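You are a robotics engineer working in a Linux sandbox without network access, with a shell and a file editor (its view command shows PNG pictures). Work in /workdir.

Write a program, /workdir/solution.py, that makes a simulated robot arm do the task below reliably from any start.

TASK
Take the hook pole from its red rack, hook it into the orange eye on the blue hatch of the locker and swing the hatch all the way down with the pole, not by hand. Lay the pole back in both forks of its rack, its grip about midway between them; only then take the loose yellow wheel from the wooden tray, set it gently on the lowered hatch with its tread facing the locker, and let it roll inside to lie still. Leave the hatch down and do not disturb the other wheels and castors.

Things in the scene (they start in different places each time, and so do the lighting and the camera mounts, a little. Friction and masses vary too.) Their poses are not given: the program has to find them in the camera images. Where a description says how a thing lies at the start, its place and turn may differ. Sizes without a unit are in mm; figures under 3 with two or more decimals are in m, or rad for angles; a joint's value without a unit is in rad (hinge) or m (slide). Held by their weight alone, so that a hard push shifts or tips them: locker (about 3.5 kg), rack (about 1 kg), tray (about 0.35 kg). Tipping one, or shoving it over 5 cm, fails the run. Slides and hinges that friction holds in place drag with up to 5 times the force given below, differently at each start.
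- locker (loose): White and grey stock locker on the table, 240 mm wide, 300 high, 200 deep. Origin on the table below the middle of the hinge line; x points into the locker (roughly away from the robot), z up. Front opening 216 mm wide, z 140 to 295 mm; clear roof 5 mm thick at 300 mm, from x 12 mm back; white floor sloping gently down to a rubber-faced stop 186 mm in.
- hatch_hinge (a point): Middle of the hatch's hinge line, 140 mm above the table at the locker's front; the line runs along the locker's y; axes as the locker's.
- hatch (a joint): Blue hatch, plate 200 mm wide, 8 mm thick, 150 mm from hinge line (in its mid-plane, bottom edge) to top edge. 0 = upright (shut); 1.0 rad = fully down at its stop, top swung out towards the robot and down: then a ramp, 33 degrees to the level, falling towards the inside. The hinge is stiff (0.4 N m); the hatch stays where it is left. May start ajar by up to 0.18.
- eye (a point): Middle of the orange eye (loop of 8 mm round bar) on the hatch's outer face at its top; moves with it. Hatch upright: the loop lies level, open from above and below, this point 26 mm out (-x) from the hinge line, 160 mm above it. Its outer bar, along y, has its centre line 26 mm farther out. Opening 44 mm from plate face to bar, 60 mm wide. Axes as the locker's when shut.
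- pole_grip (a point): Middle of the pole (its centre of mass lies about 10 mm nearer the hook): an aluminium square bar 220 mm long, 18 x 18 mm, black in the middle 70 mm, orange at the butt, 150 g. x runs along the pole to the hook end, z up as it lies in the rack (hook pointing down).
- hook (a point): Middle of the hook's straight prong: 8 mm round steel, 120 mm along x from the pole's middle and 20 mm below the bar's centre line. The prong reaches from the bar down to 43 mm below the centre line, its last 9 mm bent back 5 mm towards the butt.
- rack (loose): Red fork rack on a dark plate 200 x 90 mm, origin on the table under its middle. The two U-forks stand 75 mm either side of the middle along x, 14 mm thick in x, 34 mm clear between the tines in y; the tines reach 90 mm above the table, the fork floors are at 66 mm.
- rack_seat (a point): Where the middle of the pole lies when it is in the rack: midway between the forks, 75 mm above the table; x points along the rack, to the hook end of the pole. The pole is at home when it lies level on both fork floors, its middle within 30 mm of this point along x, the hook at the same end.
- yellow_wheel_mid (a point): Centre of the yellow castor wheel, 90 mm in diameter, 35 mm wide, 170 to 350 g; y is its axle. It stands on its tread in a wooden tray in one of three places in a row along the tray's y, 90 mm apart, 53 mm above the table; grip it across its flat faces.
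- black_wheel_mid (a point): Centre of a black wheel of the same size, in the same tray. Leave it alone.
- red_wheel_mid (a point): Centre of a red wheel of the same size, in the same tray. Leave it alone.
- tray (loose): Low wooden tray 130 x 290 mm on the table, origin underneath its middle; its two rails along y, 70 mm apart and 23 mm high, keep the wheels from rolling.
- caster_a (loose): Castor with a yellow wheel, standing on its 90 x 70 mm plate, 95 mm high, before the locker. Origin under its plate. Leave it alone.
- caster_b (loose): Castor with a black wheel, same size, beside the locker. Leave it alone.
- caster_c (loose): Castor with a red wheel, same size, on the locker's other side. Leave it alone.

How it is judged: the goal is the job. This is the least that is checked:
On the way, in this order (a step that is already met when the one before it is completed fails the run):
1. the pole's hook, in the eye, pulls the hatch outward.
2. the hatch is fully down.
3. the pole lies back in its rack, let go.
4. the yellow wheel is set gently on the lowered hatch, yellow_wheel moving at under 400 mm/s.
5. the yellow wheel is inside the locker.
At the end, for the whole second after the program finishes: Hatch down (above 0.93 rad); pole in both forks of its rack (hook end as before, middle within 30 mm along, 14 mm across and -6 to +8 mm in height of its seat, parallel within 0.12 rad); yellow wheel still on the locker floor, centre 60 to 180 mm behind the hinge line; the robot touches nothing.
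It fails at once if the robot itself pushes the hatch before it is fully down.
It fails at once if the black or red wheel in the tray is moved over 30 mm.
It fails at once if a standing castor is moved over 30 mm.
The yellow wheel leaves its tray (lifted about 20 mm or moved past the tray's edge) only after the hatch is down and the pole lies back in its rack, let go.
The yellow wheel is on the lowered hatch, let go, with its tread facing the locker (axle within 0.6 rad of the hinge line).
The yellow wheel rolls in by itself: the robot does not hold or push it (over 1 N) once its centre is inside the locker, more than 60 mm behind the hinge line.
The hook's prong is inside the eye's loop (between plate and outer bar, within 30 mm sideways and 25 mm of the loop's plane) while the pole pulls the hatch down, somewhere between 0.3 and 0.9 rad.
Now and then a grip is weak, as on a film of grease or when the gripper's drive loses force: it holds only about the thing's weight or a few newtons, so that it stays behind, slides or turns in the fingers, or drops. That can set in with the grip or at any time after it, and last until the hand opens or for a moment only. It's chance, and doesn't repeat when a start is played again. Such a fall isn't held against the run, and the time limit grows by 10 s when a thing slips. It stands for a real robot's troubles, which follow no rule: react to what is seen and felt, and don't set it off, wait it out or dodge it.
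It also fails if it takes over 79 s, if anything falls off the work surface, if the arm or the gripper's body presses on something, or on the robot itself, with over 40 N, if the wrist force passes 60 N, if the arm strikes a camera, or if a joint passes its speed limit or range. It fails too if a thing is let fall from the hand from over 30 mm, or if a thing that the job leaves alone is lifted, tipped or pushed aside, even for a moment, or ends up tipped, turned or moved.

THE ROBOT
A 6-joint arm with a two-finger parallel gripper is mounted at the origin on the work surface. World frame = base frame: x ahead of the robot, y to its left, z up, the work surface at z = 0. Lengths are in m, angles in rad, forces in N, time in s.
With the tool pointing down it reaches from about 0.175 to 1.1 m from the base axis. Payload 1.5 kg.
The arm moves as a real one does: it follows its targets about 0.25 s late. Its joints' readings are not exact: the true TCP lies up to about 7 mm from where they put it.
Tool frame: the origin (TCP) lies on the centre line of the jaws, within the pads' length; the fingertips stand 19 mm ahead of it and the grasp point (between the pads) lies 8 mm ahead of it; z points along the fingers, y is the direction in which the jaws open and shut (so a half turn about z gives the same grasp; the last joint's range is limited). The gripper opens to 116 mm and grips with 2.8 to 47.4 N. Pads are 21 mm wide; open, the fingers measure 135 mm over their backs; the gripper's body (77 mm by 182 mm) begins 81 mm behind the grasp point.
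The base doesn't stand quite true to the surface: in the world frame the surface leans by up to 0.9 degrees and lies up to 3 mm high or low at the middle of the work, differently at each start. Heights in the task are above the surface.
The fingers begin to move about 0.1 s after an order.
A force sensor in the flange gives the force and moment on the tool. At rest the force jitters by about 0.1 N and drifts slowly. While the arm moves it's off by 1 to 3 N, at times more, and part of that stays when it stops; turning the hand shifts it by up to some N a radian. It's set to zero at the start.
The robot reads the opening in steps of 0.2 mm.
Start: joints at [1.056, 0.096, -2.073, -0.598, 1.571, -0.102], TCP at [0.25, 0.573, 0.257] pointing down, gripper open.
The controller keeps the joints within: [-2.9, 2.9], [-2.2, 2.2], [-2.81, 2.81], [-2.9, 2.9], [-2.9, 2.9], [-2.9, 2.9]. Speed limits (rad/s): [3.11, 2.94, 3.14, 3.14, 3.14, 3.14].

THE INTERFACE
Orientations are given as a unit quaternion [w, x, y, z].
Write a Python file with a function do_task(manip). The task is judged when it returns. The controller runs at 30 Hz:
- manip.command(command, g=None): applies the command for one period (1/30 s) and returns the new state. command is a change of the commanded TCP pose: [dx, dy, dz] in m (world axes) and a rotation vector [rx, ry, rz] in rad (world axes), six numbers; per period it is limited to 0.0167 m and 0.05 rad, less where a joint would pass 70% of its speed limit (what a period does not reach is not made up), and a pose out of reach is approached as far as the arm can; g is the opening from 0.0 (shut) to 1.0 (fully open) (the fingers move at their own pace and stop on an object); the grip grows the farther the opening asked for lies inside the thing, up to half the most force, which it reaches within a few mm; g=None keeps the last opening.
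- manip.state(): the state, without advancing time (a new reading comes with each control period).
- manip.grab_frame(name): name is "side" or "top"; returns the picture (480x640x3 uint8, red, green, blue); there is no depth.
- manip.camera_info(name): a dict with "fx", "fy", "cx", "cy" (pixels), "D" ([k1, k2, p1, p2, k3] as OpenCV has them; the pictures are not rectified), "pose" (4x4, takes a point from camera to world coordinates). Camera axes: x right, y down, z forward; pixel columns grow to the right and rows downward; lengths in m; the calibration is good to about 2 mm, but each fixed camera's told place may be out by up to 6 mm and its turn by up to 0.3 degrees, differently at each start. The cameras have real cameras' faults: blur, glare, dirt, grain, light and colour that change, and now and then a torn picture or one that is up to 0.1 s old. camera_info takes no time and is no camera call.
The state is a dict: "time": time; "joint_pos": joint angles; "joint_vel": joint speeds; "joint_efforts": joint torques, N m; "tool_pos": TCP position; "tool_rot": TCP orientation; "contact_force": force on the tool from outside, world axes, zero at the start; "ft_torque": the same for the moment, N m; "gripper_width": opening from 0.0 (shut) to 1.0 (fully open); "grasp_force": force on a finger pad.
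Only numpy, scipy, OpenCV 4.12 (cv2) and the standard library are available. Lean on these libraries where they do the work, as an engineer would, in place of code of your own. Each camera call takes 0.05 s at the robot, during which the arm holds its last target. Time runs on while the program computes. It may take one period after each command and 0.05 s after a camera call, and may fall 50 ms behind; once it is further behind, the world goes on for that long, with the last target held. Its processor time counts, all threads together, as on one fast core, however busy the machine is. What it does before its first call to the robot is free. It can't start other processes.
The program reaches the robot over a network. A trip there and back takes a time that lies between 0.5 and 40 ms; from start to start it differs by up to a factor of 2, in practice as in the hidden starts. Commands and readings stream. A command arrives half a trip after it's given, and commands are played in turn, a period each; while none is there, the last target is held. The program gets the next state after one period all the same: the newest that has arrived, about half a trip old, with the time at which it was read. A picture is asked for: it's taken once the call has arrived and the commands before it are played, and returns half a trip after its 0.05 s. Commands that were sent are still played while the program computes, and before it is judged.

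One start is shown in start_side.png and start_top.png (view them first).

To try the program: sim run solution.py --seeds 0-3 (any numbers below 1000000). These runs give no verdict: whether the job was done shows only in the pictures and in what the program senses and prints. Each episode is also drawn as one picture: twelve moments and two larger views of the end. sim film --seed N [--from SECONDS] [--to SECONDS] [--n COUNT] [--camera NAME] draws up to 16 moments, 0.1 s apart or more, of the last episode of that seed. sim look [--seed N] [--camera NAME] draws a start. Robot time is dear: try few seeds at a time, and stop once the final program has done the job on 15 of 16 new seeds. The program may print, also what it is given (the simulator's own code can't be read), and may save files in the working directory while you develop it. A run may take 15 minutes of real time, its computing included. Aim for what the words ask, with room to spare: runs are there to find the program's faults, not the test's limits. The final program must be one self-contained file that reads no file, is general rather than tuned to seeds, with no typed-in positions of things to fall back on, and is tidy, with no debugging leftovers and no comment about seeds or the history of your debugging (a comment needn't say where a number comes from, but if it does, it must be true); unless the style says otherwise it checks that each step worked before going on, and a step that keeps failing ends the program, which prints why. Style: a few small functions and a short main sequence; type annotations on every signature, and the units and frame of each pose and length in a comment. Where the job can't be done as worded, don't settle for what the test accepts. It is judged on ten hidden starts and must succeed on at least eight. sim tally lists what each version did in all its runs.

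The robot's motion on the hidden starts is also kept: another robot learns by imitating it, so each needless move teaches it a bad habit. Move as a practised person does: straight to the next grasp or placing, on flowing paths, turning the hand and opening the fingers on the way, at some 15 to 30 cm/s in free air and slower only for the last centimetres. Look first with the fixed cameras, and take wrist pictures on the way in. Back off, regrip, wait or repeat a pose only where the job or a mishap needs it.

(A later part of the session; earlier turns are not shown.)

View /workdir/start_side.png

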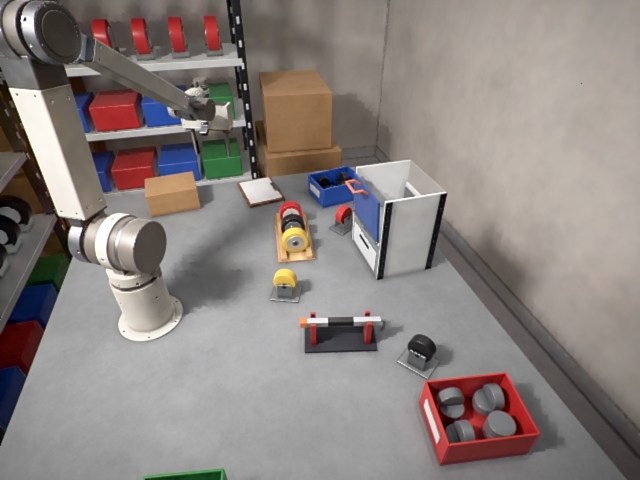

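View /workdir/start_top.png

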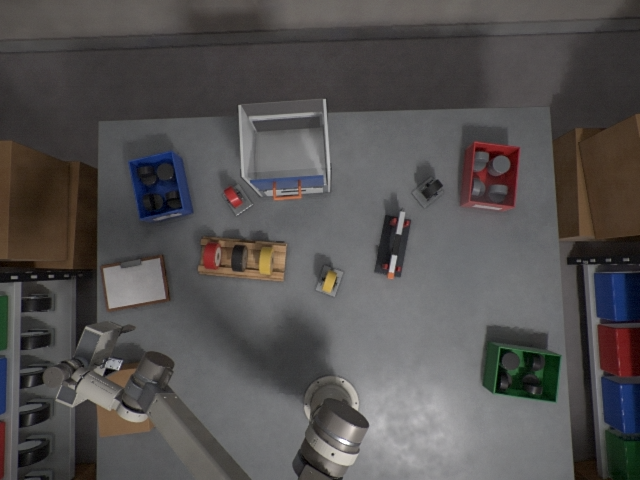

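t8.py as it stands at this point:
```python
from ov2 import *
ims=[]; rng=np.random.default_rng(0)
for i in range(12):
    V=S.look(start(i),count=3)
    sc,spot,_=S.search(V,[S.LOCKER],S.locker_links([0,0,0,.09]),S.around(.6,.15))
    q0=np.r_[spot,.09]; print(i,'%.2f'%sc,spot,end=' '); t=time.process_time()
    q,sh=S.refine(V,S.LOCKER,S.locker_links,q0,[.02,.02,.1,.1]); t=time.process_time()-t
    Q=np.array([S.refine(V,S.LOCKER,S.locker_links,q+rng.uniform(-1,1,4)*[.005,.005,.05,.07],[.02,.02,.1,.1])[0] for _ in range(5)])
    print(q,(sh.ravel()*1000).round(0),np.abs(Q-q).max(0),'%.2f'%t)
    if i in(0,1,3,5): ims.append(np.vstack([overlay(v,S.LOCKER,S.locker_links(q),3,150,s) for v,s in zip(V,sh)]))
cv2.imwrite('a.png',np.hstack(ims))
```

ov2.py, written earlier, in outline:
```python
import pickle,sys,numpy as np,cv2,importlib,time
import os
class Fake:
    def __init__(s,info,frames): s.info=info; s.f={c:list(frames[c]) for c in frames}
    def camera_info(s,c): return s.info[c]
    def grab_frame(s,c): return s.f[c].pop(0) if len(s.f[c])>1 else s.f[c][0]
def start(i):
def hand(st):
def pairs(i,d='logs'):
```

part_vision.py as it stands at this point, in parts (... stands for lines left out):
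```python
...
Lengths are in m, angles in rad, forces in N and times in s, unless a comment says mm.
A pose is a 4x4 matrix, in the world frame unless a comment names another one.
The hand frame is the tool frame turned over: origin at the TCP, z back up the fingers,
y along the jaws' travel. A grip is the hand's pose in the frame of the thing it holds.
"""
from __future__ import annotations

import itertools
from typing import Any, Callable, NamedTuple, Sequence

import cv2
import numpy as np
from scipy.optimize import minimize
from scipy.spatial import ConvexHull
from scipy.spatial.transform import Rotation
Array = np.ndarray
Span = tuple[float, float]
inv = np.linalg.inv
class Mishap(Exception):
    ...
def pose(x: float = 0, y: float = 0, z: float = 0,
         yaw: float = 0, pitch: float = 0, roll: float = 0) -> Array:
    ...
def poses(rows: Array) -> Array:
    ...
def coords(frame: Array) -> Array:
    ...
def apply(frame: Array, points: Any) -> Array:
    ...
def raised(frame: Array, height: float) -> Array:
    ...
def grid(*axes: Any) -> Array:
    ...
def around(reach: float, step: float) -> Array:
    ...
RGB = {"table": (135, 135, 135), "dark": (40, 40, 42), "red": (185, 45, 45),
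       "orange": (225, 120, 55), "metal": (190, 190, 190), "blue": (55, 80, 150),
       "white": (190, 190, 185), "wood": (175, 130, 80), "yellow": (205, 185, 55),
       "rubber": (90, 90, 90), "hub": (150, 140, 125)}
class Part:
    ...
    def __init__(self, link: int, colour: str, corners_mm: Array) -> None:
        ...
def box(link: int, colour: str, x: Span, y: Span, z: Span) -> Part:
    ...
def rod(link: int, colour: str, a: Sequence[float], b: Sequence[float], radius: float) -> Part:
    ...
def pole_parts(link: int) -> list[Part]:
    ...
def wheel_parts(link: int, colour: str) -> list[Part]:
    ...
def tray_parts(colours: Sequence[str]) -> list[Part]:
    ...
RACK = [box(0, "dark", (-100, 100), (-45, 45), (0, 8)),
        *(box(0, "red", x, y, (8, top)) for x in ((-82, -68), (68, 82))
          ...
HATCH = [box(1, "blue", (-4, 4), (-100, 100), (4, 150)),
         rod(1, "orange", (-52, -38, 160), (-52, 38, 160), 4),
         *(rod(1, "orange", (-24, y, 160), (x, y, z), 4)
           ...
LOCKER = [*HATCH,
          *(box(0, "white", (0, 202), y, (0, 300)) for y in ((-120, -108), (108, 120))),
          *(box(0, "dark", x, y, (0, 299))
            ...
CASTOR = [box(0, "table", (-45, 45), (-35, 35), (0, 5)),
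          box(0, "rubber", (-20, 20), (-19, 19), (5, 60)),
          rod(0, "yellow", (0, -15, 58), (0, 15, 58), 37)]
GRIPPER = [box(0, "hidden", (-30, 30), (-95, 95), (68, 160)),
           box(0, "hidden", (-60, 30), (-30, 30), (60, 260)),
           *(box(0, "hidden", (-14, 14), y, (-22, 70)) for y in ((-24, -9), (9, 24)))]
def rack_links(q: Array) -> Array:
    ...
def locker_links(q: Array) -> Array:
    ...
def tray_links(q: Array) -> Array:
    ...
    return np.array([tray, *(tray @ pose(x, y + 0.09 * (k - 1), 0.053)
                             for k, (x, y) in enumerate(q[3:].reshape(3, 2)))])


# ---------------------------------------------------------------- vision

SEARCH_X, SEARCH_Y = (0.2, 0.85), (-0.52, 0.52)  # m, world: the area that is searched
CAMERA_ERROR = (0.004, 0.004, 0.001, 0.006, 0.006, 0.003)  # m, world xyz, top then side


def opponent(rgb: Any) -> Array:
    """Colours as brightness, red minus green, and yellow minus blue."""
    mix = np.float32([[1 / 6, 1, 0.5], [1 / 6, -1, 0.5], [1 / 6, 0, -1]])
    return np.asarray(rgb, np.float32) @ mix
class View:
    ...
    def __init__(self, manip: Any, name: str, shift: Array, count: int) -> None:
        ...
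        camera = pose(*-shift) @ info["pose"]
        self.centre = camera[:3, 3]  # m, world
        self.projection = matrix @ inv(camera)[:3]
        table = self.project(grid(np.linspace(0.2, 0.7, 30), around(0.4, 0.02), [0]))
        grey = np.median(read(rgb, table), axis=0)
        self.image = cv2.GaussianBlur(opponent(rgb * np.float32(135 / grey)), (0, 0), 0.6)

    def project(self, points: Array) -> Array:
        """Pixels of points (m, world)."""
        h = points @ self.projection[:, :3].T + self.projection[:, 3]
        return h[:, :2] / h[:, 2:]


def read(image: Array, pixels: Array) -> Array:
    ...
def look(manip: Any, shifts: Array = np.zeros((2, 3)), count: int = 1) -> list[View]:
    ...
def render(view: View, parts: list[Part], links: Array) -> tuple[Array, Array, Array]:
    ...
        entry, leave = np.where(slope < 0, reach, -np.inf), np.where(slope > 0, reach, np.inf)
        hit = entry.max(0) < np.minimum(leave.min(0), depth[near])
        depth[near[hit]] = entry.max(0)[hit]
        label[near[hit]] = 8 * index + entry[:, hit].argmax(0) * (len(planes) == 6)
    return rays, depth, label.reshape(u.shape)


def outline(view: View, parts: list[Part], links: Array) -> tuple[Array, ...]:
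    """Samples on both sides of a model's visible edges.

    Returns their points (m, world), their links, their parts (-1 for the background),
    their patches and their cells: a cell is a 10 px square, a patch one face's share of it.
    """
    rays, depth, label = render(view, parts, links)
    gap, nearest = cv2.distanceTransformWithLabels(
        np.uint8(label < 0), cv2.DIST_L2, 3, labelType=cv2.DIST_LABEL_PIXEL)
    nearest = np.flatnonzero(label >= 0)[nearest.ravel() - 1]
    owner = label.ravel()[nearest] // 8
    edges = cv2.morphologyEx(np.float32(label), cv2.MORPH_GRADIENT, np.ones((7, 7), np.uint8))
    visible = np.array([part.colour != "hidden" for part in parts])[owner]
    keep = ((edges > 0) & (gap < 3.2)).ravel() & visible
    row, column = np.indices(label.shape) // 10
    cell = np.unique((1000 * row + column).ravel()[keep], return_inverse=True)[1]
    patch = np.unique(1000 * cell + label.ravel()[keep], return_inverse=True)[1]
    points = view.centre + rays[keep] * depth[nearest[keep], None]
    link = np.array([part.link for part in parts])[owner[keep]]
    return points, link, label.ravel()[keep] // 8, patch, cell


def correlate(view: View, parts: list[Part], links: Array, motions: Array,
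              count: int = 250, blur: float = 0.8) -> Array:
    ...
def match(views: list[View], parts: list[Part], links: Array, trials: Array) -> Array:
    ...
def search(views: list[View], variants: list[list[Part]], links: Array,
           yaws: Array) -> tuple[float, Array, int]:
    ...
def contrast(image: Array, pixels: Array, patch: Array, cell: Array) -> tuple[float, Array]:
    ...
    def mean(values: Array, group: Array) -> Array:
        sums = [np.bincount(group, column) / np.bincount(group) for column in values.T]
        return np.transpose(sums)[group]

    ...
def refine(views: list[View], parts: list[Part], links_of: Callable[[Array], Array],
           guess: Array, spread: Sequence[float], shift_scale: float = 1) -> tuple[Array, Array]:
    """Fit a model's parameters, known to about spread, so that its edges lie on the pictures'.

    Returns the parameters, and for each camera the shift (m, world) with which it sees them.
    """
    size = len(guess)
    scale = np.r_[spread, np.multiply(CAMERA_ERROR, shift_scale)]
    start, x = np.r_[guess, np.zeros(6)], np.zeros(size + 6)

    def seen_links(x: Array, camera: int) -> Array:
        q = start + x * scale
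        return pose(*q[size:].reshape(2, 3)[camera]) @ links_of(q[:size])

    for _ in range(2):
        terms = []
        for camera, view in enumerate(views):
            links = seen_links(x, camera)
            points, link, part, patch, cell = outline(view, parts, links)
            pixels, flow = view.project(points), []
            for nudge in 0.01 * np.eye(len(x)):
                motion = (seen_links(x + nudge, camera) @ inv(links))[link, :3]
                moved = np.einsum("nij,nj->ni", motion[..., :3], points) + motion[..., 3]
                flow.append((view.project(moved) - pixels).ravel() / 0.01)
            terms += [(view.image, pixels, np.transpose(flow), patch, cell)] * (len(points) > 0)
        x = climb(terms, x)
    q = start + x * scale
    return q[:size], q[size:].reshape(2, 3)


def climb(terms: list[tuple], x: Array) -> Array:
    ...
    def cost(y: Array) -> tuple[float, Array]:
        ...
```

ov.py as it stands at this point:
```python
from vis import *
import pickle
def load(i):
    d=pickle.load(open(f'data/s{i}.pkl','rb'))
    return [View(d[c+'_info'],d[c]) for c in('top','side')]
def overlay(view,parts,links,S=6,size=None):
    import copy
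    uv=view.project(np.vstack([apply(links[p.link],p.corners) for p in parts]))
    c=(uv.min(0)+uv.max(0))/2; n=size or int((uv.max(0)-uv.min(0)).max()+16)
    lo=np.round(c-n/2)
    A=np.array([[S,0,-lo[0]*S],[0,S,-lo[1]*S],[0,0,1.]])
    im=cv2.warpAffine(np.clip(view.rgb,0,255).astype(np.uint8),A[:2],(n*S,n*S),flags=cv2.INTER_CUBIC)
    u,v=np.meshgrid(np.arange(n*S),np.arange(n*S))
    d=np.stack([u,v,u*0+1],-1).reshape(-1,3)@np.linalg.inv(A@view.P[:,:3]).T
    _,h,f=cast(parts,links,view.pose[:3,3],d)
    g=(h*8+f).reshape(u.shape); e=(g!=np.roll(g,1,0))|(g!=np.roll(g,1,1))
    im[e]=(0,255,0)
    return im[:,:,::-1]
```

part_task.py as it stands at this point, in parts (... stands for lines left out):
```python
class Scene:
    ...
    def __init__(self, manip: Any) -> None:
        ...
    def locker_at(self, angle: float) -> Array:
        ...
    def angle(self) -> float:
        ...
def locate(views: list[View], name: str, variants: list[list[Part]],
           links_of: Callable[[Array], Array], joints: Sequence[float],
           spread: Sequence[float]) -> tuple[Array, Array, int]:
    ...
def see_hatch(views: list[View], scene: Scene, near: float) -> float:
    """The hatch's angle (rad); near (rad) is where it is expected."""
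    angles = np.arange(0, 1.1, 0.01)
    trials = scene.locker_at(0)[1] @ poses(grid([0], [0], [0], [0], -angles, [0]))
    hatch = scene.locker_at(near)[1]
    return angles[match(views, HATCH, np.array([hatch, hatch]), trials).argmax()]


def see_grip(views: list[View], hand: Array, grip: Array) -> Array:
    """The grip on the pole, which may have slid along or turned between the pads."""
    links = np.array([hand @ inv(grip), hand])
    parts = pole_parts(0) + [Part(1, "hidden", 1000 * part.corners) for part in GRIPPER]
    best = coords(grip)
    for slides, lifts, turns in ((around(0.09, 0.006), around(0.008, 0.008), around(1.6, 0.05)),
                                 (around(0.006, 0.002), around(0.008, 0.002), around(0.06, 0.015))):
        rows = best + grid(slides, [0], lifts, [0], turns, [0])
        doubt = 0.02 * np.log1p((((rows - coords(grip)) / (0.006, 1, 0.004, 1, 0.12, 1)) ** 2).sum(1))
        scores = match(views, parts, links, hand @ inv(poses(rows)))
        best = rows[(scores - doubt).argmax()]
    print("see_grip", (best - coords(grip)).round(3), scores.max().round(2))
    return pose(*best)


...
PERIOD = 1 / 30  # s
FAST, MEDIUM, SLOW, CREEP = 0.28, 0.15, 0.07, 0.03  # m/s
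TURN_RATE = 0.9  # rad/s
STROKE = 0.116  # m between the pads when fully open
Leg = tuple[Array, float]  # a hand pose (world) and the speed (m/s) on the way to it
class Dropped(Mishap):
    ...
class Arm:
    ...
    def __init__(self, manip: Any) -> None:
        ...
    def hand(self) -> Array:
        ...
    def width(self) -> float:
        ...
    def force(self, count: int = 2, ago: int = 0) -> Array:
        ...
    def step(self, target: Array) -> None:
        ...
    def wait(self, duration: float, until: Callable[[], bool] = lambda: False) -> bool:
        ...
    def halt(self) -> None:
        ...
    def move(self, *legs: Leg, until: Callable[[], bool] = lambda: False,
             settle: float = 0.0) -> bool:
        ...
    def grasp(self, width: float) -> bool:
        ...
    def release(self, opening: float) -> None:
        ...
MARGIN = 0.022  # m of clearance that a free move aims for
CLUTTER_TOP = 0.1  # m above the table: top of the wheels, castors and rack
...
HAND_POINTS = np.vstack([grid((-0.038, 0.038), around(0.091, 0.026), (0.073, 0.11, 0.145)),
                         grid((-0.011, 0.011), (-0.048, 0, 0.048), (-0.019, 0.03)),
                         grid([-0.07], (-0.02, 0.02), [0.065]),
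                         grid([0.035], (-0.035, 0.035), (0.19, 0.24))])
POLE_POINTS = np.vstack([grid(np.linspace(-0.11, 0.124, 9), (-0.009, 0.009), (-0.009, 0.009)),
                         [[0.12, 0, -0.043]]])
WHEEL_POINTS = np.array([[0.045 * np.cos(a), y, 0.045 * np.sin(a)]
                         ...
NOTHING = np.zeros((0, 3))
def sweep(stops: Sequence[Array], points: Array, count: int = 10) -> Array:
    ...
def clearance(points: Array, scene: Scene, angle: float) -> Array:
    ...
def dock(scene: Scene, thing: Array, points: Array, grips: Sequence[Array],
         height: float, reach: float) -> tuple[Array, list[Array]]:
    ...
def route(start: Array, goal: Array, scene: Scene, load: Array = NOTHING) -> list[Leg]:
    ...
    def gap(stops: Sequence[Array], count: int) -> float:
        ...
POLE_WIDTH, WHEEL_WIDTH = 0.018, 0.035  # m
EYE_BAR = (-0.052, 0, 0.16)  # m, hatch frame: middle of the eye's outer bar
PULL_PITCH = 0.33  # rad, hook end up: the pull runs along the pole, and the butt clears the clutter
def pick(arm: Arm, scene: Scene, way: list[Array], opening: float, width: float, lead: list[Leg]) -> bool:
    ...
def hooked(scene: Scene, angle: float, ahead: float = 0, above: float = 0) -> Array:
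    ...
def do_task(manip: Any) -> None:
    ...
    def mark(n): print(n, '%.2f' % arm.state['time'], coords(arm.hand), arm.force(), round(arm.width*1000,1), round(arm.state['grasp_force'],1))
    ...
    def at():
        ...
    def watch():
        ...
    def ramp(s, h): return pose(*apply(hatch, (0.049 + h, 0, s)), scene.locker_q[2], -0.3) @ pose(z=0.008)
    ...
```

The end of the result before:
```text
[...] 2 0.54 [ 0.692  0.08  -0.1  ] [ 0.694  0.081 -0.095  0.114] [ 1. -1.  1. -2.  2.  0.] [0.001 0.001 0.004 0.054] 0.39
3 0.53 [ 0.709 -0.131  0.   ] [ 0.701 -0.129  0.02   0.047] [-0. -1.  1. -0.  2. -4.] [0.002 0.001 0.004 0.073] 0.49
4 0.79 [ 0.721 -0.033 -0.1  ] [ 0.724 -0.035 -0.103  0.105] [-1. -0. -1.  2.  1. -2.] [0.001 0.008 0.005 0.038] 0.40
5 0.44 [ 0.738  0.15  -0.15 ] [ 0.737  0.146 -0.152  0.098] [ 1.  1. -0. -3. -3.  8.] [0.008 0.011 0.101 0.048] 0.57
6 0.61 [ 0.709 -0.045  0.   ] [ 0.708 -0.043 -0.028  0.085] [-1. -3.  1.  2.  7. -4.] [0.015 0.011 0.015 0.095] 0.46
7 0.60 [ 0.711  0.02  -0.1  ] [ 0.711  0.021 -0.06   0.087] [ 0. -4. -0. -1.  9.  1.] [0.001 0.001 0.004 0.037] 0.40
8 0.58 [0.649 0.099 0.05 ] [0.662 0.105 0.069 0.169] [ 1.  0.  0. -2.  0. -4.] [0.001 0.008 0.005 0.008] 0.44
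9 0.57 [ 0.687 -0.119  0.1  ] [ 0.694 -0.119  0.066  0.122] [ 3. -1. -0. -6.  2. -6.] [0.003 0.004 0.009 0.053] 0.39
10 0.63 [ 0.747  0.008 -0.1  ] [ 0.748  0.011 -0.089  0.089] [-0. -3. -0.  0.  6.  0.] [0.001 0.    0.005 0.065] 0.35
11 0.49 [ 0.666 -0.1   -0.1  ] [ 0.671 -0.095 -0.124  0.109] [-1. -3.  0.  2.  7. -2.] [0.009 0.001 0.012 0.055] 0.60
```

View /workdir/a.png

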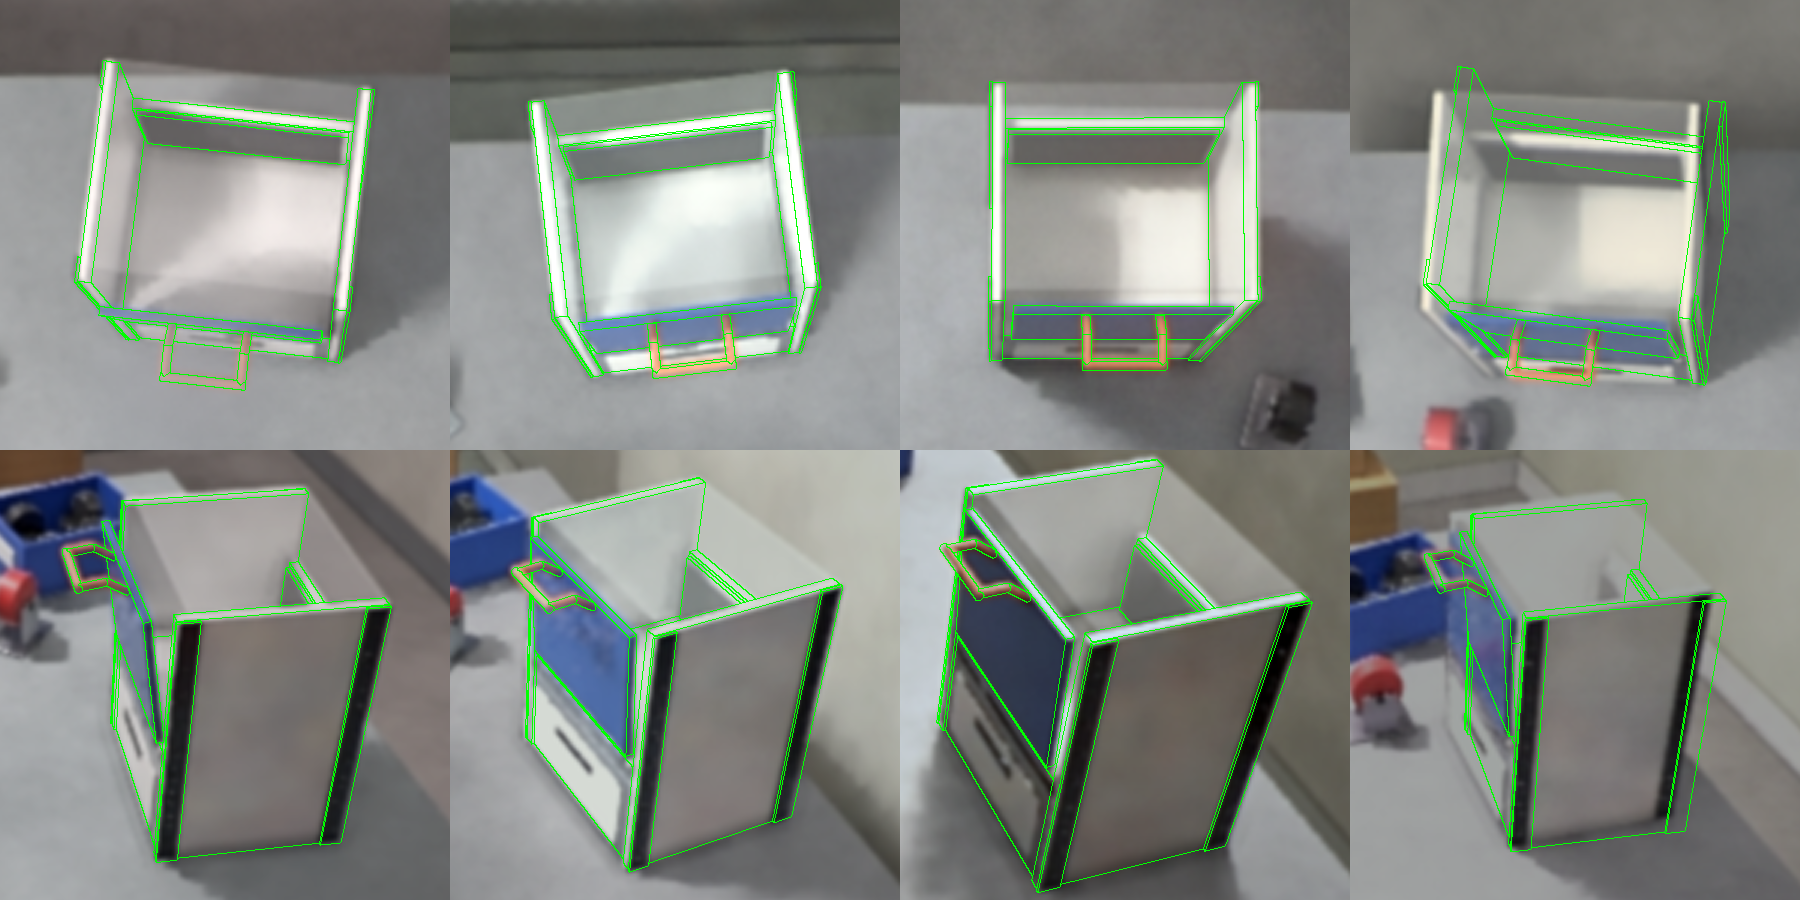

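```bash
cd /workdir; python3 - <<'E'
s=open('part_vision.py').read()
s=s.replace('''    for _ in range(2):
        terms = []
        for camera, view in enumerate(views):
''','''    for level in ([view.halved() for view in views], views):
        terms = []
        for camera, view in enumerate(level):
''')
s=s.replace('''    def project(self''','''    def halved(self) -> View:
        """The same view at half the resolution."""
        small = copy.copy(self)
        small.image, small.projection = cv2.pyrDown(self.image), self.projection * [[0.5], [0.5], [1]]
        return small

    def project(self''').replace("import itertools","import copy\nimport itertools")
s=s.replace('''        sums = [np.bincount(group, column) / np.bincount(group) for column in values.T]
        return np.transpose(sums)[group]
''','''        sums = np.stack([np.bincount(group, column) for column in values.T], axis=1)
        return (sums / np.bincount(group)[:, None]).take(group, axis=0)
''')
open('part_vision.py','w').write(s)
E
cat part_vision.py part_task.py > p2.py;export OMP_NUM_THREADS=1 OPENBLAS_NUM_THREADS=1; python3 t8.py
cat > t9.py <<'E'
from ov2 import *
import itertools
rng=np.random.default_rng(0)
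O=list(itertools.permutations(("yellow", "red", "dark")))
for i in range(12):
  V=S.look(start(i),count=3)
  for var,lf,j,sp in (([S.RACK+S.pole_parts(1)],S.rack_links,[0,0,0],[.008,.004,.02]),([S.tray_parts(o) for o in O],S.tray_links,[0]*6,[.003]*6)):
    t0=time.process_time();sc,spot,k=S.search(V,var,lf(np.r_[0,0,0,j]),S.around(.6,.15))
    q0=np.r_[spot,j]; print(len(j),i,'%.2f'%sc,k,spot,end=' '); t=time.process_time()
    q,sh=S.refine(V,var[k],lf,q0,[.02,.02,.1]+sp); t1=time.process_time()-t
    Q=np.array([S.refine(V,var[k],lf,np.r_[q[:3]+rng.uniform(-1,1,3)*[.005,.005,.05],j],[.02,.02,.1]+sp)[0] for _ in range(4)])
    print(q,(sh.ravel()*1000).round(0),np.abs(Q-q).max(0),'%.2f %.2f'%(t-t0,t1))
E
python3 t9.py | sort -s -k1,1
```

```text
0 0.50 [ 0.668  0.056 -0.05 ] [ 0.679  0.052 -0.119  0.145] [ 2.  0.  1. -4. -0. -1.] [0.001 0.    0.002 0.005] 0.36
1 0.56 [0.728 0.027 0.15 ] [0.724 0.025 0.104 0.057] [ -3.   2.  -1.   7.  -5. -10.] [0.002 0.    0.002 0.007] 0.28
2 0.54 [ 0.692  0.08  -0.1  ] [ 0.695  0.082 -0.099  0.117] [ 1. -1.  1. -2.  3. -0.] [0.001 0.001 0.001 0.003] 0.26
3 0.53 [ 0.709 -0.131  0.   ] [ 0.702 -0.129  0.02   0.056] [ 0. -1.  1. -1.  2. -3.] [0.    0.001 0.004 0.003] 0.26
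4 0.79 [ 0.721 -0.033 -0.1  ] [ 0.725 -0.035 -0.102  0.111] [-0.  0. -0.  1. -0. -1.] [0.001 0.    0.002 0.006] 0.32
5 0.44 [ 0.738  0.15  -0.15 ] [ 0.737  0.164 -0.072  0.103] [ 2. -1.  0. -4.  3. -1.] [0.011 0.01  0.015 0.076] 0.24
6 0.61 [ 0.709 -0.045  0.   ] [ 0.723 -0.044 -0.03   0.175] [-1. -2.  0.  4.  4. -1.] [0.001 0.    0.003 0.006] 0.25
7 0.60 [ 0.711  0.02  -0.1  ] [ 0.71   0.021 -0.062  0.079] [-0. -4.  0.  0.  8. -2.] [0.    0.    0.001 0.003] 0.27
8 0.58 [0.649 0.099 0.05 ] [0.661 0.105 0.068 0.162] [ 1.  0.  0. -0.  0. -5.] [0.001 0.    0.002 0.008] 0.30
9 0.57 [ 0.687 -0.119  0.1  ] [ 0.696 -0.118  0.064  0.129] [ 3. -1. -0. -6.  3. -7.] [0.001 0.    0.003 0.003] 0.38
10 0.63 [ 0.747  0.008 -0.1  ] [ 0.749  0.011 -0.088  0.088] [-0. -3. -1.  1.  7. -0.] [0.    0.    0.003 0.003] 0.32
11 0.49 [ 0.666 -0.1   -0.1  ] [ 0.661 -0.096 -0.111  0.053] [-3. -1. -0.  7.  3.  0.] [0.001 0.001 0.005 0.002] 0.30
3 0 0.57 0 [0.37  0.373 0.   ] [ 0.37   0.372  0.021  0.004 -0.001  0.005] [ 2. -1.  0. -4.  1.  1.] [0.001 0.001 0.006 0.001 0.001 0.01 ] 0.54 0.14
3 1 0.63 0 [ 0.488 -0.338  0.05 ] [ 0.489 -0.339  0.023 -0.001  0.002 -0.006] [ -1.   4.  -0.   3. -10.  -1.] [0.    0.    0.007 0.001 0.    0.01 ] 0.37 0.13
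3 2 0.73 0 [ 0.361 -0.376 -0.1  ] [ 0.361 -0.376 -0.106 -0.001  0.    -0.001] [ 0. -0.  0. -1.  1. -3.] [0.    0.    0.004 0.    0.    0.003] 0.37 0.17
3 3 0.64 0 [0.356 0.356 0.1  ] [ 0.353  0.355  0.12   0.004  0.001 -0.002] [-0.  2.  0.  1. -4. -3.] [0.    0.    0.003 0.001 0.    0.001] 0.52 0.17
3 4 0.62 0 [0.505 0.193 0.15 ] [ 0.5    0.189  0.178  0.008 -0.001  0.001] [ 0. -1.  0. -1.  1.  0.] [0.    0.    0.001 0.    0.    0.003] 0.40 0.12
3 5 0.51 0 [ 0.329  0.385 -0.2  ] [ 0.329  0.381 -0.225  0.006  0.001 -0.001] [ 1. -2.  0. -2.  5.  2.] [0.    0.001 0.006 0.001 0.    0.005] 0.48 0.16
3 6 0.56 0 [ 0.373 -0.222  0.1  ] [ 0.372 -0.223  0.093  0.004  0.001 -0.004] [-1. -3.  0.  3.  6.  2.] [0.001 0.    0.002 0.002 0.    0.003] 0.51 0.16
3 7 0.70 0 [ 0.452 -0.275  0.15 ] [ 0.452 -0.278  0.153  0.001  0.001 -0.003] [ 1. -1. -0. -2.  1.  0.] [0.    0.001 0.003 0.    0.001 0.005] 0.51 0.18
3 8 0.72 0 [ 0.435  0.219 -0.2  ] [ 0.435  0.219 -0.198  0.005 -0.001 -0.004] [ 1.  2.  0. -2. -5. -2.] [0.    0.    0.002 0.    0.001 0.003] 0.37 0.13
3 9 0.59 0 [ 0.512 -0.22  -0.25 ] [ 0.51  -0.221 -0.235  0.009  0.002 -0.009] [ 3.  0.  0. -7. -1. -0.] [0.    0.001 0.005 0.001 0.001 0.008] 0.33 0.14
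3 10 0.54 0 [ 0.409  0.33  -0.05 ] [ 0.406  0.329 -0.044  0.004  0.    -0.008] [ 1. -4. -0. -3.  8.  3.] [0.    0.    0.005 0.001 0.    0.012] 0.55 0.17
3 11 0.69 0 [0.378 0.373 0.25 ] [ 0.38   0.371  0.224 -0.006  0.     0.001] [-2. -0.  0.  4.  0.  0.] [0.001 0.001 0.006 0.001 0.001 0.002] 0.55 0.17
6 0 0.75 5 [ 0.416 -0.34  -0.1  ] [ 0.42  -0.341 -0.116  0.001 -0.002 -0.     0.001 -0.     0.001] [ 2.  1. -0. -3. -2. -0.] [0.001 0.    0.003 0.001 0.    0.001 0.001 0.    0.001] 1.60 0.16
6 1 0.70 5 [ 0.488  0.373 -0.05 ] [ 0.488  0.375 -0.079  0.002 -0.001  0.    -0.002  0.001 -0.   ] [-2.  4.  0.  5. -9. -3.] [0.    0.    0.001 0.    0.    0.    0.    0.    0.   ] 1.94 0.16
6 2 0.72 0 [0.454 0.361 0.25 ] [ 0.455  0.36   0.243  0.002 -0.001  0.002 -0.001  0.    -0.001] [ 1. -1.  0. -2.  1.  1.] [0.    0.    0.001 0.001 0.001 0.001 0.    0.    0.   ] 2.02 0.23
6 3 0.76 4 [ 0.382 -0.189  0.   ] [ 0.385 -0.19   0.032 -0.001  0.     0.002  0.001  0.     0.   ] [ 0.  1. -0. -0. -1. -3.] [0.    0.    0.001 0.    0.    0.001 0.001 0.    0.   ] 2.18 0.28
6 4 0.77 2 [ 0.452 -0.177  0.05 ] [ 0.45  -0.176  0.069  0.001  0.001 -0.     0.001  0.002  0.001] [-1. -1.  0.  2.  1. -2.] [0.    0.    0.001 0.    0.    0.    0.    0.    0.   ] 1.49 0.18
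6 5 0.69 5 [ 0.541 -0.297  0.15 ] [ 0.54  -0.295  0.144  0.001 -0.001  0.001  0.001  0.002  0.001] [-0.  1. -0.  0. -2. -2.] [0.    0.    0.002 0.    0.001 0.    0.    0.001 0.   ] 2.20 0.30
6 6 0.72 4 [0.337 0.337 0.25 ] [ 0.334  0.336  0.209  0.002 -0.     0.    -0.002  0.001  0.001] [-2. -3.  0.  5.  6.  3.] [0.    0.    0.002 0.    0.    0.    0.    0.    0.   ] 2.05 0.25
6 7 0.73 4 [ 0.428  0.272 -0.1  ] [ 0.43   0.274 -0.101 -0.001 -0.002 -0.    -0.001  0.    -0.001] [ 2. -1. -0. -4.  3.  2.] [0.    0.    0.001 0.001 0.    0.    0.    0.    0.001] 2.14 0.22
6 8 0.72 1 [ 0.445 -0.273  0.   ] [ 0.446 -0.27   0.026  0.002  0.001  0.     0.002  0.001  0.002] [ 0.  1. -0. -0. -1. -3.] [0.    0.    0.001 0.    0.001 0.001 0.    0.    0.   ] 1.85 0.23
6 9 0.68 0 [0.382 0.361 0.1  ] [ 0.386  0.36   0.118  0.    -0.    -0.001 -0.001 -0.    -0.003] [  4.  -0.  -0. -10.  -0.  -0.] [0.    0.    0.001 0.    0.    0.    0.    0.    0.001] 1.68 0.20
6 10 0.71 0 [ 0.397 -0.191  0.2  ] [ 0.394 -0.19   0.219 -0.    -0.     0.     0.     0.001  0.001] [ 0. -3.  0. -1.  6.  1.] [0.    0.    0.002 0.001 0.    0.    0.    0.001 0.   ] 1.85 0.20
6 11 0.36 2 [ 0.659  0.389 -0.5  ] [ 0.664  0.407 -0.422  0.002 -0.004  0.002  0.    -0.003  0.006] [-0. -3. -0.  1.  8.  3.] [0.012 0.045 0.196 0.01  0.013 0.004 0.003 0.003 0.007] 1.67 0.16
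```

```bash
cd /workdir; python3 - <<'E'
s=open('part_vision.py').read()
a=s.index('def outline(')
s=s[:a]+'''class Outline:
    """Samples on both sides of a model's visible edges in one view."""

    def __init__(self, view: View, parts: list[Part], links: Array) -> None:
        rays, depth, label = render(view, parts, links)
        gap, nearest = cv2.distanceTransformWithLabels(
            np.uint8(label < 0), cv2.DIST_L2, 3, labelType=cv2.DIST_LABEL_PIXEL)
        nearest = np.flatnonzero(label >= 0)[nearest.ravel() - 1]
        owner = label.ravel()[nearest] // 8
        edges = cv2.morphologyEx(np.float32(label), cv2.MORPH_GRADIENT, np.ones((7, 7), np.uint8))
        shown = np.array([part.colour != "hidden" for part in parts])[owner]
        keep = ((edges > 0) & (gap < 3.2)).ravel() & shown
        row, column = np.indices(label.shape) // 10
        self.points = view.centre + rays[keep] * depth[nearest[keep], None]  # m, world
        self.link = np.array([part.link for part in parts])[owner[keep]]
        self.part = label.ravel()[keep] // 8  # -1 for the background
        # A cell is a square of 10 pixels; a patch is one face's share of a cell.
        self.cell = np.unique((1000 * row + column).ravel()[keep], return_inverse=True)[1]
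        self.patch = np.unique(1000 * self.cell + label.ravel()[keep], return_inverse=True)[1]
        names = np.array([part.colour for part in parts] + ["table"])[self.part]
        _, kind, size = np.unique(names, return_inverse=True, return_counts=True)
        self.weight = size[kind] ** -0.6 / np.sum(size ** 0.4)  # favours the rarer colours

    def colours(self, parts: list[Part]) -> Array:
        """The colour that each sample should have."""
        return opponent([RGB.get(part.colour, RGB["table"]) for part in parts]
                        + [RGB["table"]])[self.part]


def correlate(view: View, variants: list[list[Part]], links: Array, motions: Array,
              count: int, blur: float) -> Array:
    """Colour correlation (-1 to 1) with a view, for each motion (N, 4, 4, world) of a model
    and each of its variants, which differ in colour only."""
    outline = Outline(view, variants[0], links)
    if len(outline.points) == 0:
        return np.zeros((len(motions), len(variants)))
    pick = np.searchsorted(np.cumsum(outline.weight), (np.arange(count) + 0.5) / count)
    points = np.float32(np.c_[outline.points[pick], np.ones(count)]).T
    models = np.array([outline.colours(parts)[pick] for parts in variants])
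    models = (models - models.mean(1, keepdims=True)).reshape(len(variants), -1)
    models /= np.linalg.norm(models, axis=1, keepdims=True) + 1
    image = cv2.GaussianBlur(view.image, (0, 0), blur)
    channels = np.tile(np.eye(3, dtype=np.float32), (count, 1))
    scores = []
    for batch in np.array_split(motions, len(motions) // 1000 + 1):
        u, v, w = np.float32(view.projection @ batch).transpose(1, 0, 2) @ points
        seen = cv2.remap(image, u / w, v / w, cv2.INTER_LINEAR,
                         borderMode=cv2.BORDER_REPLICATE).reshape(len(batch), -1)
        spread = np.einsum("ij,ij->i", seen, seen) - ((seen @ channels) ** 2).sum(1) / count
        scores.append(seen @ models.T / np.sqrt(spread + GRAIN * count)[:, None])
    return np.vstack(scores)


def match(views: list[View], variants: list[list[Part]], links: Array, trials: Array,
          count: int = 400, blur: float = 0.8) -> Array:
    """Mean correlation over the views, for each trial pose of the model's first link."""
    motions = trials @ inv(links[0])
    return np.mean([correlate(view, variants, links, motions, count, blur) for view in views], 0)


def search(views: list[View], variants: list[list[Part]], links: Array,
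           yaws: Array) -> tuple[float, Array, int]:
    """Find a thing anywhere in the searched area, turned about the vertical by one of the yaws.

    links are its link poses when it stands at the origin. Returns the correlation, its
    x, y (m) and yaw (rad) in the world, and which of the variants fits best.
    """
    spots = grid(np.arange(*SEARCH_X, 0.012), np.arange(*SEARCH_Y, 0.012), [0], yaws, [0], [0])
    middle = pose(np.mean(SEARCH_X), np.mean(SEARCH_Y))
    rough = match(views, variants, middle @ links, poses(spots) @ links[0], 80, 1.5).max(1)
    nudges = grid(around(0.015, 0.005), around(0.015, 0.005), [0], around(0.15, 0.05), [0], [0])
    found = []
    for _ in range(3):
        spot = spots[rough.argmax()]
        rough[np.linalg.norm(spots[:, :2] - spot[:2], axis=1) < 0.05] = -1
        scores = match(views, variants, pose(*spot) @ links, poses(spot + nudges) @ links[0])
        nudge, variant = np.unravel_index(scores.argmax(), scores.shape)
        found.append((scores.max(), (spot + nudges[nudge])[[0, 1, 3]], variant))
    return max(found, key=lambda result: result[0])


def likeness(seen: Array, model: Array, weight: Array) -> tuple[float, Array]:
    """Weighted correlation of seen and model colours, and its gradient in the seen ones."""
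    seen, model = seen - weight @ seen, model - weight @ model
    model = model / np.sqrt(weight @ (model ** 2).sum(1) + 1)
    spread = np.sqrt(weight @ (seen ** 2).sum(1) + GRAIN)
    score = weight @ (seen * model).sum(1) / spread
    return score, weight[:, None] * (model - score * seen / spread) / spread


def contrast(seen: Array, outline: Outline) -> tuple[float, Array]:
    """Mean share of a cell's colour variance that lies between its patches, and its gradient."""
    def mean(values: Array, group: Array) -> Array:
        sums = np.stack([np.bincount(group, column) for column in values.T], axis=1)
        return (sums / np.bincount(group)[:, None]).take(group, axis=0)

    total = seen - mean(seen, outline.cell)
    between = mean(total, outline.patch)
    variance = mean((total ** 2).sum(1, keepdims=True), outline.cell) + GRAIN
    share = mean((between ** 2).sum(1, keepdims=True), outline.cell) / variance
    return share.mean(), 2 * (between - share * total) / variance / len(seen)


def refine(views: list[View], parts: list[Part], links_of: Callable[[Array], Array],
           guess: Array, spread: Sequence[float], shift_scale: float = 1) -> tuple[Array, Array]:
    """Fit a model's parameters, known to about spread, so that its edges lie on the pictures'.

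    Returns the parameters, and for each camera the shift (m, world) with which it sees them.
    """
    size = len(guess)
    scale = np.r_[spread, np.multiply(CAMERA_ERROR, shift_scale)]
    start, x = np.r_[guess, np.zeros(6)], np.zeros(size + 6)

    def seen_links(x: Array, camera: int) -> Array:
        q = start + x * scale
        return pose(*q[size:].reshape(2, 3)[camera]) @ links_of(q[:size])

    for level, trust in (([view.halved() for view in views], 2.0), (views, 0.7)):
        terms = []
        for camera, view in enumerate(level):
            links = seen_links(x, camera)
            outline = Outline(view, parts, links)
            if len(outline.points) == 0:
                continue
            pixels, flow = view.project(outline.points), []
            for nudge in 0.01 * np.eye(len(x)):
                motion = (seen_links(x + nudge, camera) @ inv(links))[outline.link, :3]
                moved = np.einsum("nij,nj->ni", motion[..., :3], outline.points) + motion[..., 3]
                flow.append((view.project(moved) - pixels).ravel() / 0.01)
            terms.append((view.image, outline, outline.colours(parts), pixels, np.transpose(flow)))
        x = climb(terms, x, trust)
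    q = start + x * scale
    return q[:size], q[size:].reshape(2, 3)


def climb(terms: list[tuple], x: Array, trust: float) -> Array:
    """Maximise contrast plus trust times likeness near x (parameters in units of their spread)."""
    curvature = 10 * np.eye(len(x)) + sum(0.1 * flow.T @ flow for *_, flow in terms)
    whiten = inv(np.linalg.cholesky(curvature)).T

    def cost(y: Array) -> tuple[float, Array]:
        step = whiten @ y
        value, gradient = 5 * (x + step) @ (x + step), 10 * (x + step)
        for image, outline, model, origin, flow in terms:
            pixels = origin + (flow @ step).reshape(-1, 2)
            seen = read(image, pixels)
            slopes = [read(image, pixels + d) - read(image, pixels - d) for d in np.eye(2) / 2]
            sharp, sharper = contrast(seen, outline)
            alike, liker = likeness(seen, model, outline.weight)
            pull = np.einsum("nc,dnc->nd", sharper + trust * liker, slopes)
            value -= len(seen) * (sharp + trust * alike)
            gradient -= len(seen) * pull.ravel() @ flow
        return value, gradient @ whiten

    fit = minimize(cost, np.zeros(len(x)), jac=True, method="L-BFGS-B",
                   options={"maxfun": 14, "maxls": 5})
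    return x + whiten @ fit.x


'''
s=s.replace("CAMERA_ERROR =","GRAIN = 80  # colour variance below which a stretch of picture counts as blank\nCAMERA_ERROR =")
open('part_vision.py','w').write(s)
s=open('part_task.py').read()
s=s.replace("match(views, HATCH,","match(views, [HATCH],").replace("match(views, parts, links, hand @ inv(poses(rows)))","match(views, [parts], links, hand @ inv(poses(rows)))[:, 0]")
open('part_task.py','w').write(s)
E
cat part_vision.py part_task.py > p2.py;export OMP_NUM_THREADS=1 OPENBLAS_NUM_THREADS=1; python3 t8.py >o8 & python3 t9.py | sort -s -k1,1; wait; cat o8
```

```text
3 0 0.59 0 [0.368 0.373 0.   ] [ 0.37   0.372  0.018  0.003 -0.     0.   ] [ 2. -1.  0. -4.  1.  0.] [0.    0.001 0.003 0.001 0.001 0.007] 0.75 0.20
3 1 0.62 0 [ 0.493 -0.34   0.   ] [ 0.489 -0.339  0.026 -0.002  0.001 -0.012] [-2.  4. -0.  3. -8. -3.] [0.    0.    0.002 0.    0.001 0.002] 0.71 0.21
3 2 0.74 0 [ 0.361 -0.376 -0.1  ] [ 0.36  -0.376 -0.108 -0.001  0.    -0.001] [ 0. -1.  0. -1.  1. -4.] [0.    0.    0.002 0.    0.    0.002] 0.56 0.18
3 3 0.65 0 [0.356 0.356 0.1  ] [ 0.353  0.356  0.12   0.005  0.001 -0.004] [-1.  2. -0.  2. -4. -3.] [0.    0.    0.001 0.    0.    0.003] 0.74 0.18
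3 4 0.62 0 [0.505 0.193 0.2  ] [ 0.5    0.19   0.176  0.009 -0.001 -0.002] [ 0. -1. -0. -1.  2. -0.] [0.    0.    0.001 0.    0.    0.002] 0.67 0.17
3 5 0.53 0 [ 0.332  0.382 -0.25 ] [ 0.328  0.383 -0.231  0.007 -0.     0.002] [ 1. -2.  0. -2.  4.  1.] [0.001 0.001 0.005 0.001 0.001 0.005] 0.67 0.16
3 6 0.57 0 [ 0.375 -0.225  0.1  ] [ 0.371 -0.224  0.091  0.007  0.001 -0.005] [-2. -3.  0.  3.  7.  2.] [0.    0.    0.001 0.001 0.    0.001] 0.64 0.19
3 7 0.74 0 [ 0.452 -0.275  0.15 ] [ 0.453 -0.278  0.156  0.001  0.001 -0.006] [ 1. -1. -0. -2.  2. -1.] [0.    0.    0.002 0.    0.    0.002] 0.40 0.15
3 8 0.73 0 [ 0.435  0.219 -0.2  ] [ 0.434  0.219 -0.201  0.006 -0.    -0.003] [ 1.  2.  0. -2. -4. -2.] [0.    0.    0.005 0.    0.001 0.004] 0.38 0.12
3 9 0.61 0 [ 0.512 -0.22  -0.25 ] [ 0.51  -0.22  -0.237  0.009  0.001 -0.003] [ 3. -1.  0. -7.  1. -1.] [0.    0.    0.004 0.    0.    0.003] 0.40 0.16
3 10 0.52 0 [ 0.411  0.329 -0.   ] [ 0.406  0.329 -0.043  0.005  0.001 -0.003] [ 1. -4. -0. -2.  9.  3.] [0.    0.    0.003 0.001 0.    0.003] 0.45 0.18
3 11 0.69 0 [0.38  0.373 0.25 ] [ 0.38   0.372  0.226 -0.004 -0.     0.005] [-2. -0. -0.  5.  0. -0.] [0.    0.    0.006 0.    0.    0.003] 0.42 0.12
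6 0 0.76 5 [ 0.416 -0.34  -0.1  ] [ 0.42  -0.34  -0.114  0.001 -0.002 -0.     0.001  0.     0.001] [ 1.  1. -0. -3. -2. -2.] [0.    0.001 0.003 0.001 0.001 0.    0.001 0.    0.001] 0.81 0.25
6 1 0.70 5 [ 0.488  0.373 -0.05 ] [ 0.488  0.375 -0.079  0.002 -0.001  0.001 -0.001  0.001 -0.001] [-2.  4. -0.  5. -9. -4.] [0.    0.    0.003 0.001 0.    0.    0.    0.    0.   ] 0.80 0.29
6 2 0.71 0 [0.457 0.358 0.25 ] [ 0.455  0.361  0.244  0.001 -0.001  0.001 -0.     0.    -0.001] [ 1. -1.  0. -2.  3.  1.] [0.    0.    0.002 0.    0.    0.    0.    0.001 0.   ] 0.78 0.22
6 3 0.74 4 [ 0.385 -0.191  0.05 ] [ 0.385 -0.19   0.032 -0.002 -0.     0.002  0.002 -0.    -0.   ] [ 0.  0. -0. -0. -1. -3.] [0.    0.001 0.001 0.    0.    0.    0.    0.    0.   ] 0.76 0.32
6 4 0.77 2 [ 0.452 -0.177  0.05 ] [ 0.45  -0.176  0.068  0.001  0.001 -0.001  0.002  0.002  0.001] [-1. -1. -0.  2.  2. -2.] [0. 0. 0. 0. 0. 0. 0. 0. 0.] 0.73 0.32
6 5 0.75 5 [ 0.541 -0.297  0.15 ] [ 0.54  -0.295  0.145  0.001 -0.     0.     0.001  0.001  0.   ] [-0.  1. -0.  1. -2. -3.] [0.    0.    0.004 0.    0.    0.001 0.    0.    0.   ] 0.75 0.27
6 6 0.71 4 [0.337 0.337 0.2  ] [ 0.334  0.337  0.207  0.002 -0.001 -0.    -0.001  0.001  0.001] [-2. -3. -0.  5.  7.  3.] [0.    0.    0.001 0.    0.    0.    0.    0.    0.   ] 0.71 0.24
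6 7 0.73 4 [ 0.428  0.272 -0.1  ] [ 0.43   0.274 -0.103 -0.001 -0.003 -0.    -0.001  0.    -0.001] [ 2. -2. -0. -4.  4.  2.] [0.    0.    0.001 0.    0.    0.    0.    0.    0.   ] 0.45 0.19
6 8 0.76 1 [ 0.447 -0.268  0.05 ] [ 0.446 -0.269  0.025  0.001  0.001  0.001  0.002  0.001  0.002] [-0.  0.  0.  0. -0. -6.] [0.    0.    0.001 0.    0.    0.001 0.    0.    0.   ] 0.44 0.22
6 9 0.64 0 [0.38  0.361 0.1  ] [ 0.386  0.36   0.12   0.     0.    -0.001 -0.001 -0.    -0.003] [  5.  -1.  -0. -10.   1.  -1.] [0.    0.001 0.005 0.001 0.001 0.    0.    0.    0.001] 0.44 0.21
6 10 0.74 0 [ 0.392 -0.189  0.2  ] [ 0.394 -0.19   0.216  0.     0.001  0.     0.001  0.001 -0.   ] [ 0. -3. -0. -0.  6.  1.] [0.    0.    0.002 0.    0.    0.001 0.    0.    0.   ] 0.45 0.22
6 11 0.53 4 [ 0.361 -0.22  -0.05 ] [ 0.356 -0.219 -0.053  0.     0.001 -0.001  0.002 -0.001  0.002] [-3. -1. -0.  5.  2. -4.] [0.    0.    0.003 0.001 0.    0.    0.    0.001 0.   ] 0.46 0.22
0 0.52 [ 0.673  0.051 -0.1  ] [ 0.681  0.054 -0.122  0.152] [ 2. -1.  0. -3.  2. -3.] [0.001 0.001 0.002 0.003] 0.32
1 0.53 [0.728 0.025 0.1  ] [0.725 0.025 0.104 0.061] [ -3.   2.  -1.   6.  -5. -10.] [0.001 0.001 0.007 0.003] 0.39
2 0.58 [ 0.692  0.08  -0.1  ] [ 0.695  0.082 -0.095  0.115] [ 1. -2.  0. -2.  4.  0.] [0.002 0.001 0.006 0.01 ] 0.24
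3 0.56 [ 0.709 -0.129  0.05 ] [ 0.701 -0.129  0.023  0.042] [-1. -2.  0.  1.  4. -6.] [0.001 0.001 0.005 0.008] 0.34
4 0.77 [ 0.721 -0.035 -0.1  ] [ 0.724 -0.035 -0.103  0.105] [-1. -0. -1.  1.  0. -1.] [0.001 0.001 0.003 0.005] 0.37
5 0.52 [ 0.733  0.152 -0.1  ] [ 0.725  0.153 -0.052  0.02 ] [-1. -2. -0.  1.  5.  1.] [0.001 0.001 0.007 0.006] 0.21
6 0.65 [ 0.711 -0.045  0.   ] [ 0.723 -0.044 -0.032  0.176] [-2. -2.  0.  4.  5. -0.] [0.001 0.    0.003 0.002] 0.42
7 0.58 [ 0.711  0.015 -0.1  ] [ 0.712  0.022 -0.064  0.081] [-1. -5.  0.  1. 11. -4.] [0.002 0.001 0.005 0.012] 0.39
8 0.55 [0.651 0.104 0.05 ] [0.659 0.105 0.069 0.15 ] [ 1.  1.  0. -1. -2. -4.] [0.003 0.002 0.005 0.015] 0.25
9 0.52 [ 0.687 -0.124  0.05 ] [ 0.695 -0.119  0.063  0.128] [ 4. -1. -0. -7.  2. -5.] [0.002 0.    0.005 0.008] 0.41
10 0.69 [ 0.747  0.008 -0.1  ] [ 0.749  0.011 -0.088  0.09 ] [-0. -3. -1.  0.  7.  0.] [0.001 0.    0.005 0.005] 0.35
11 0.54 [ 0.668 -0.1   -0.15 ] [ 0.663 -0.096 -0.115  0.06 ] [-3. -2. -0.  6.  4. -1.] [0.003 0.    0.01  0.012] 0.35
```

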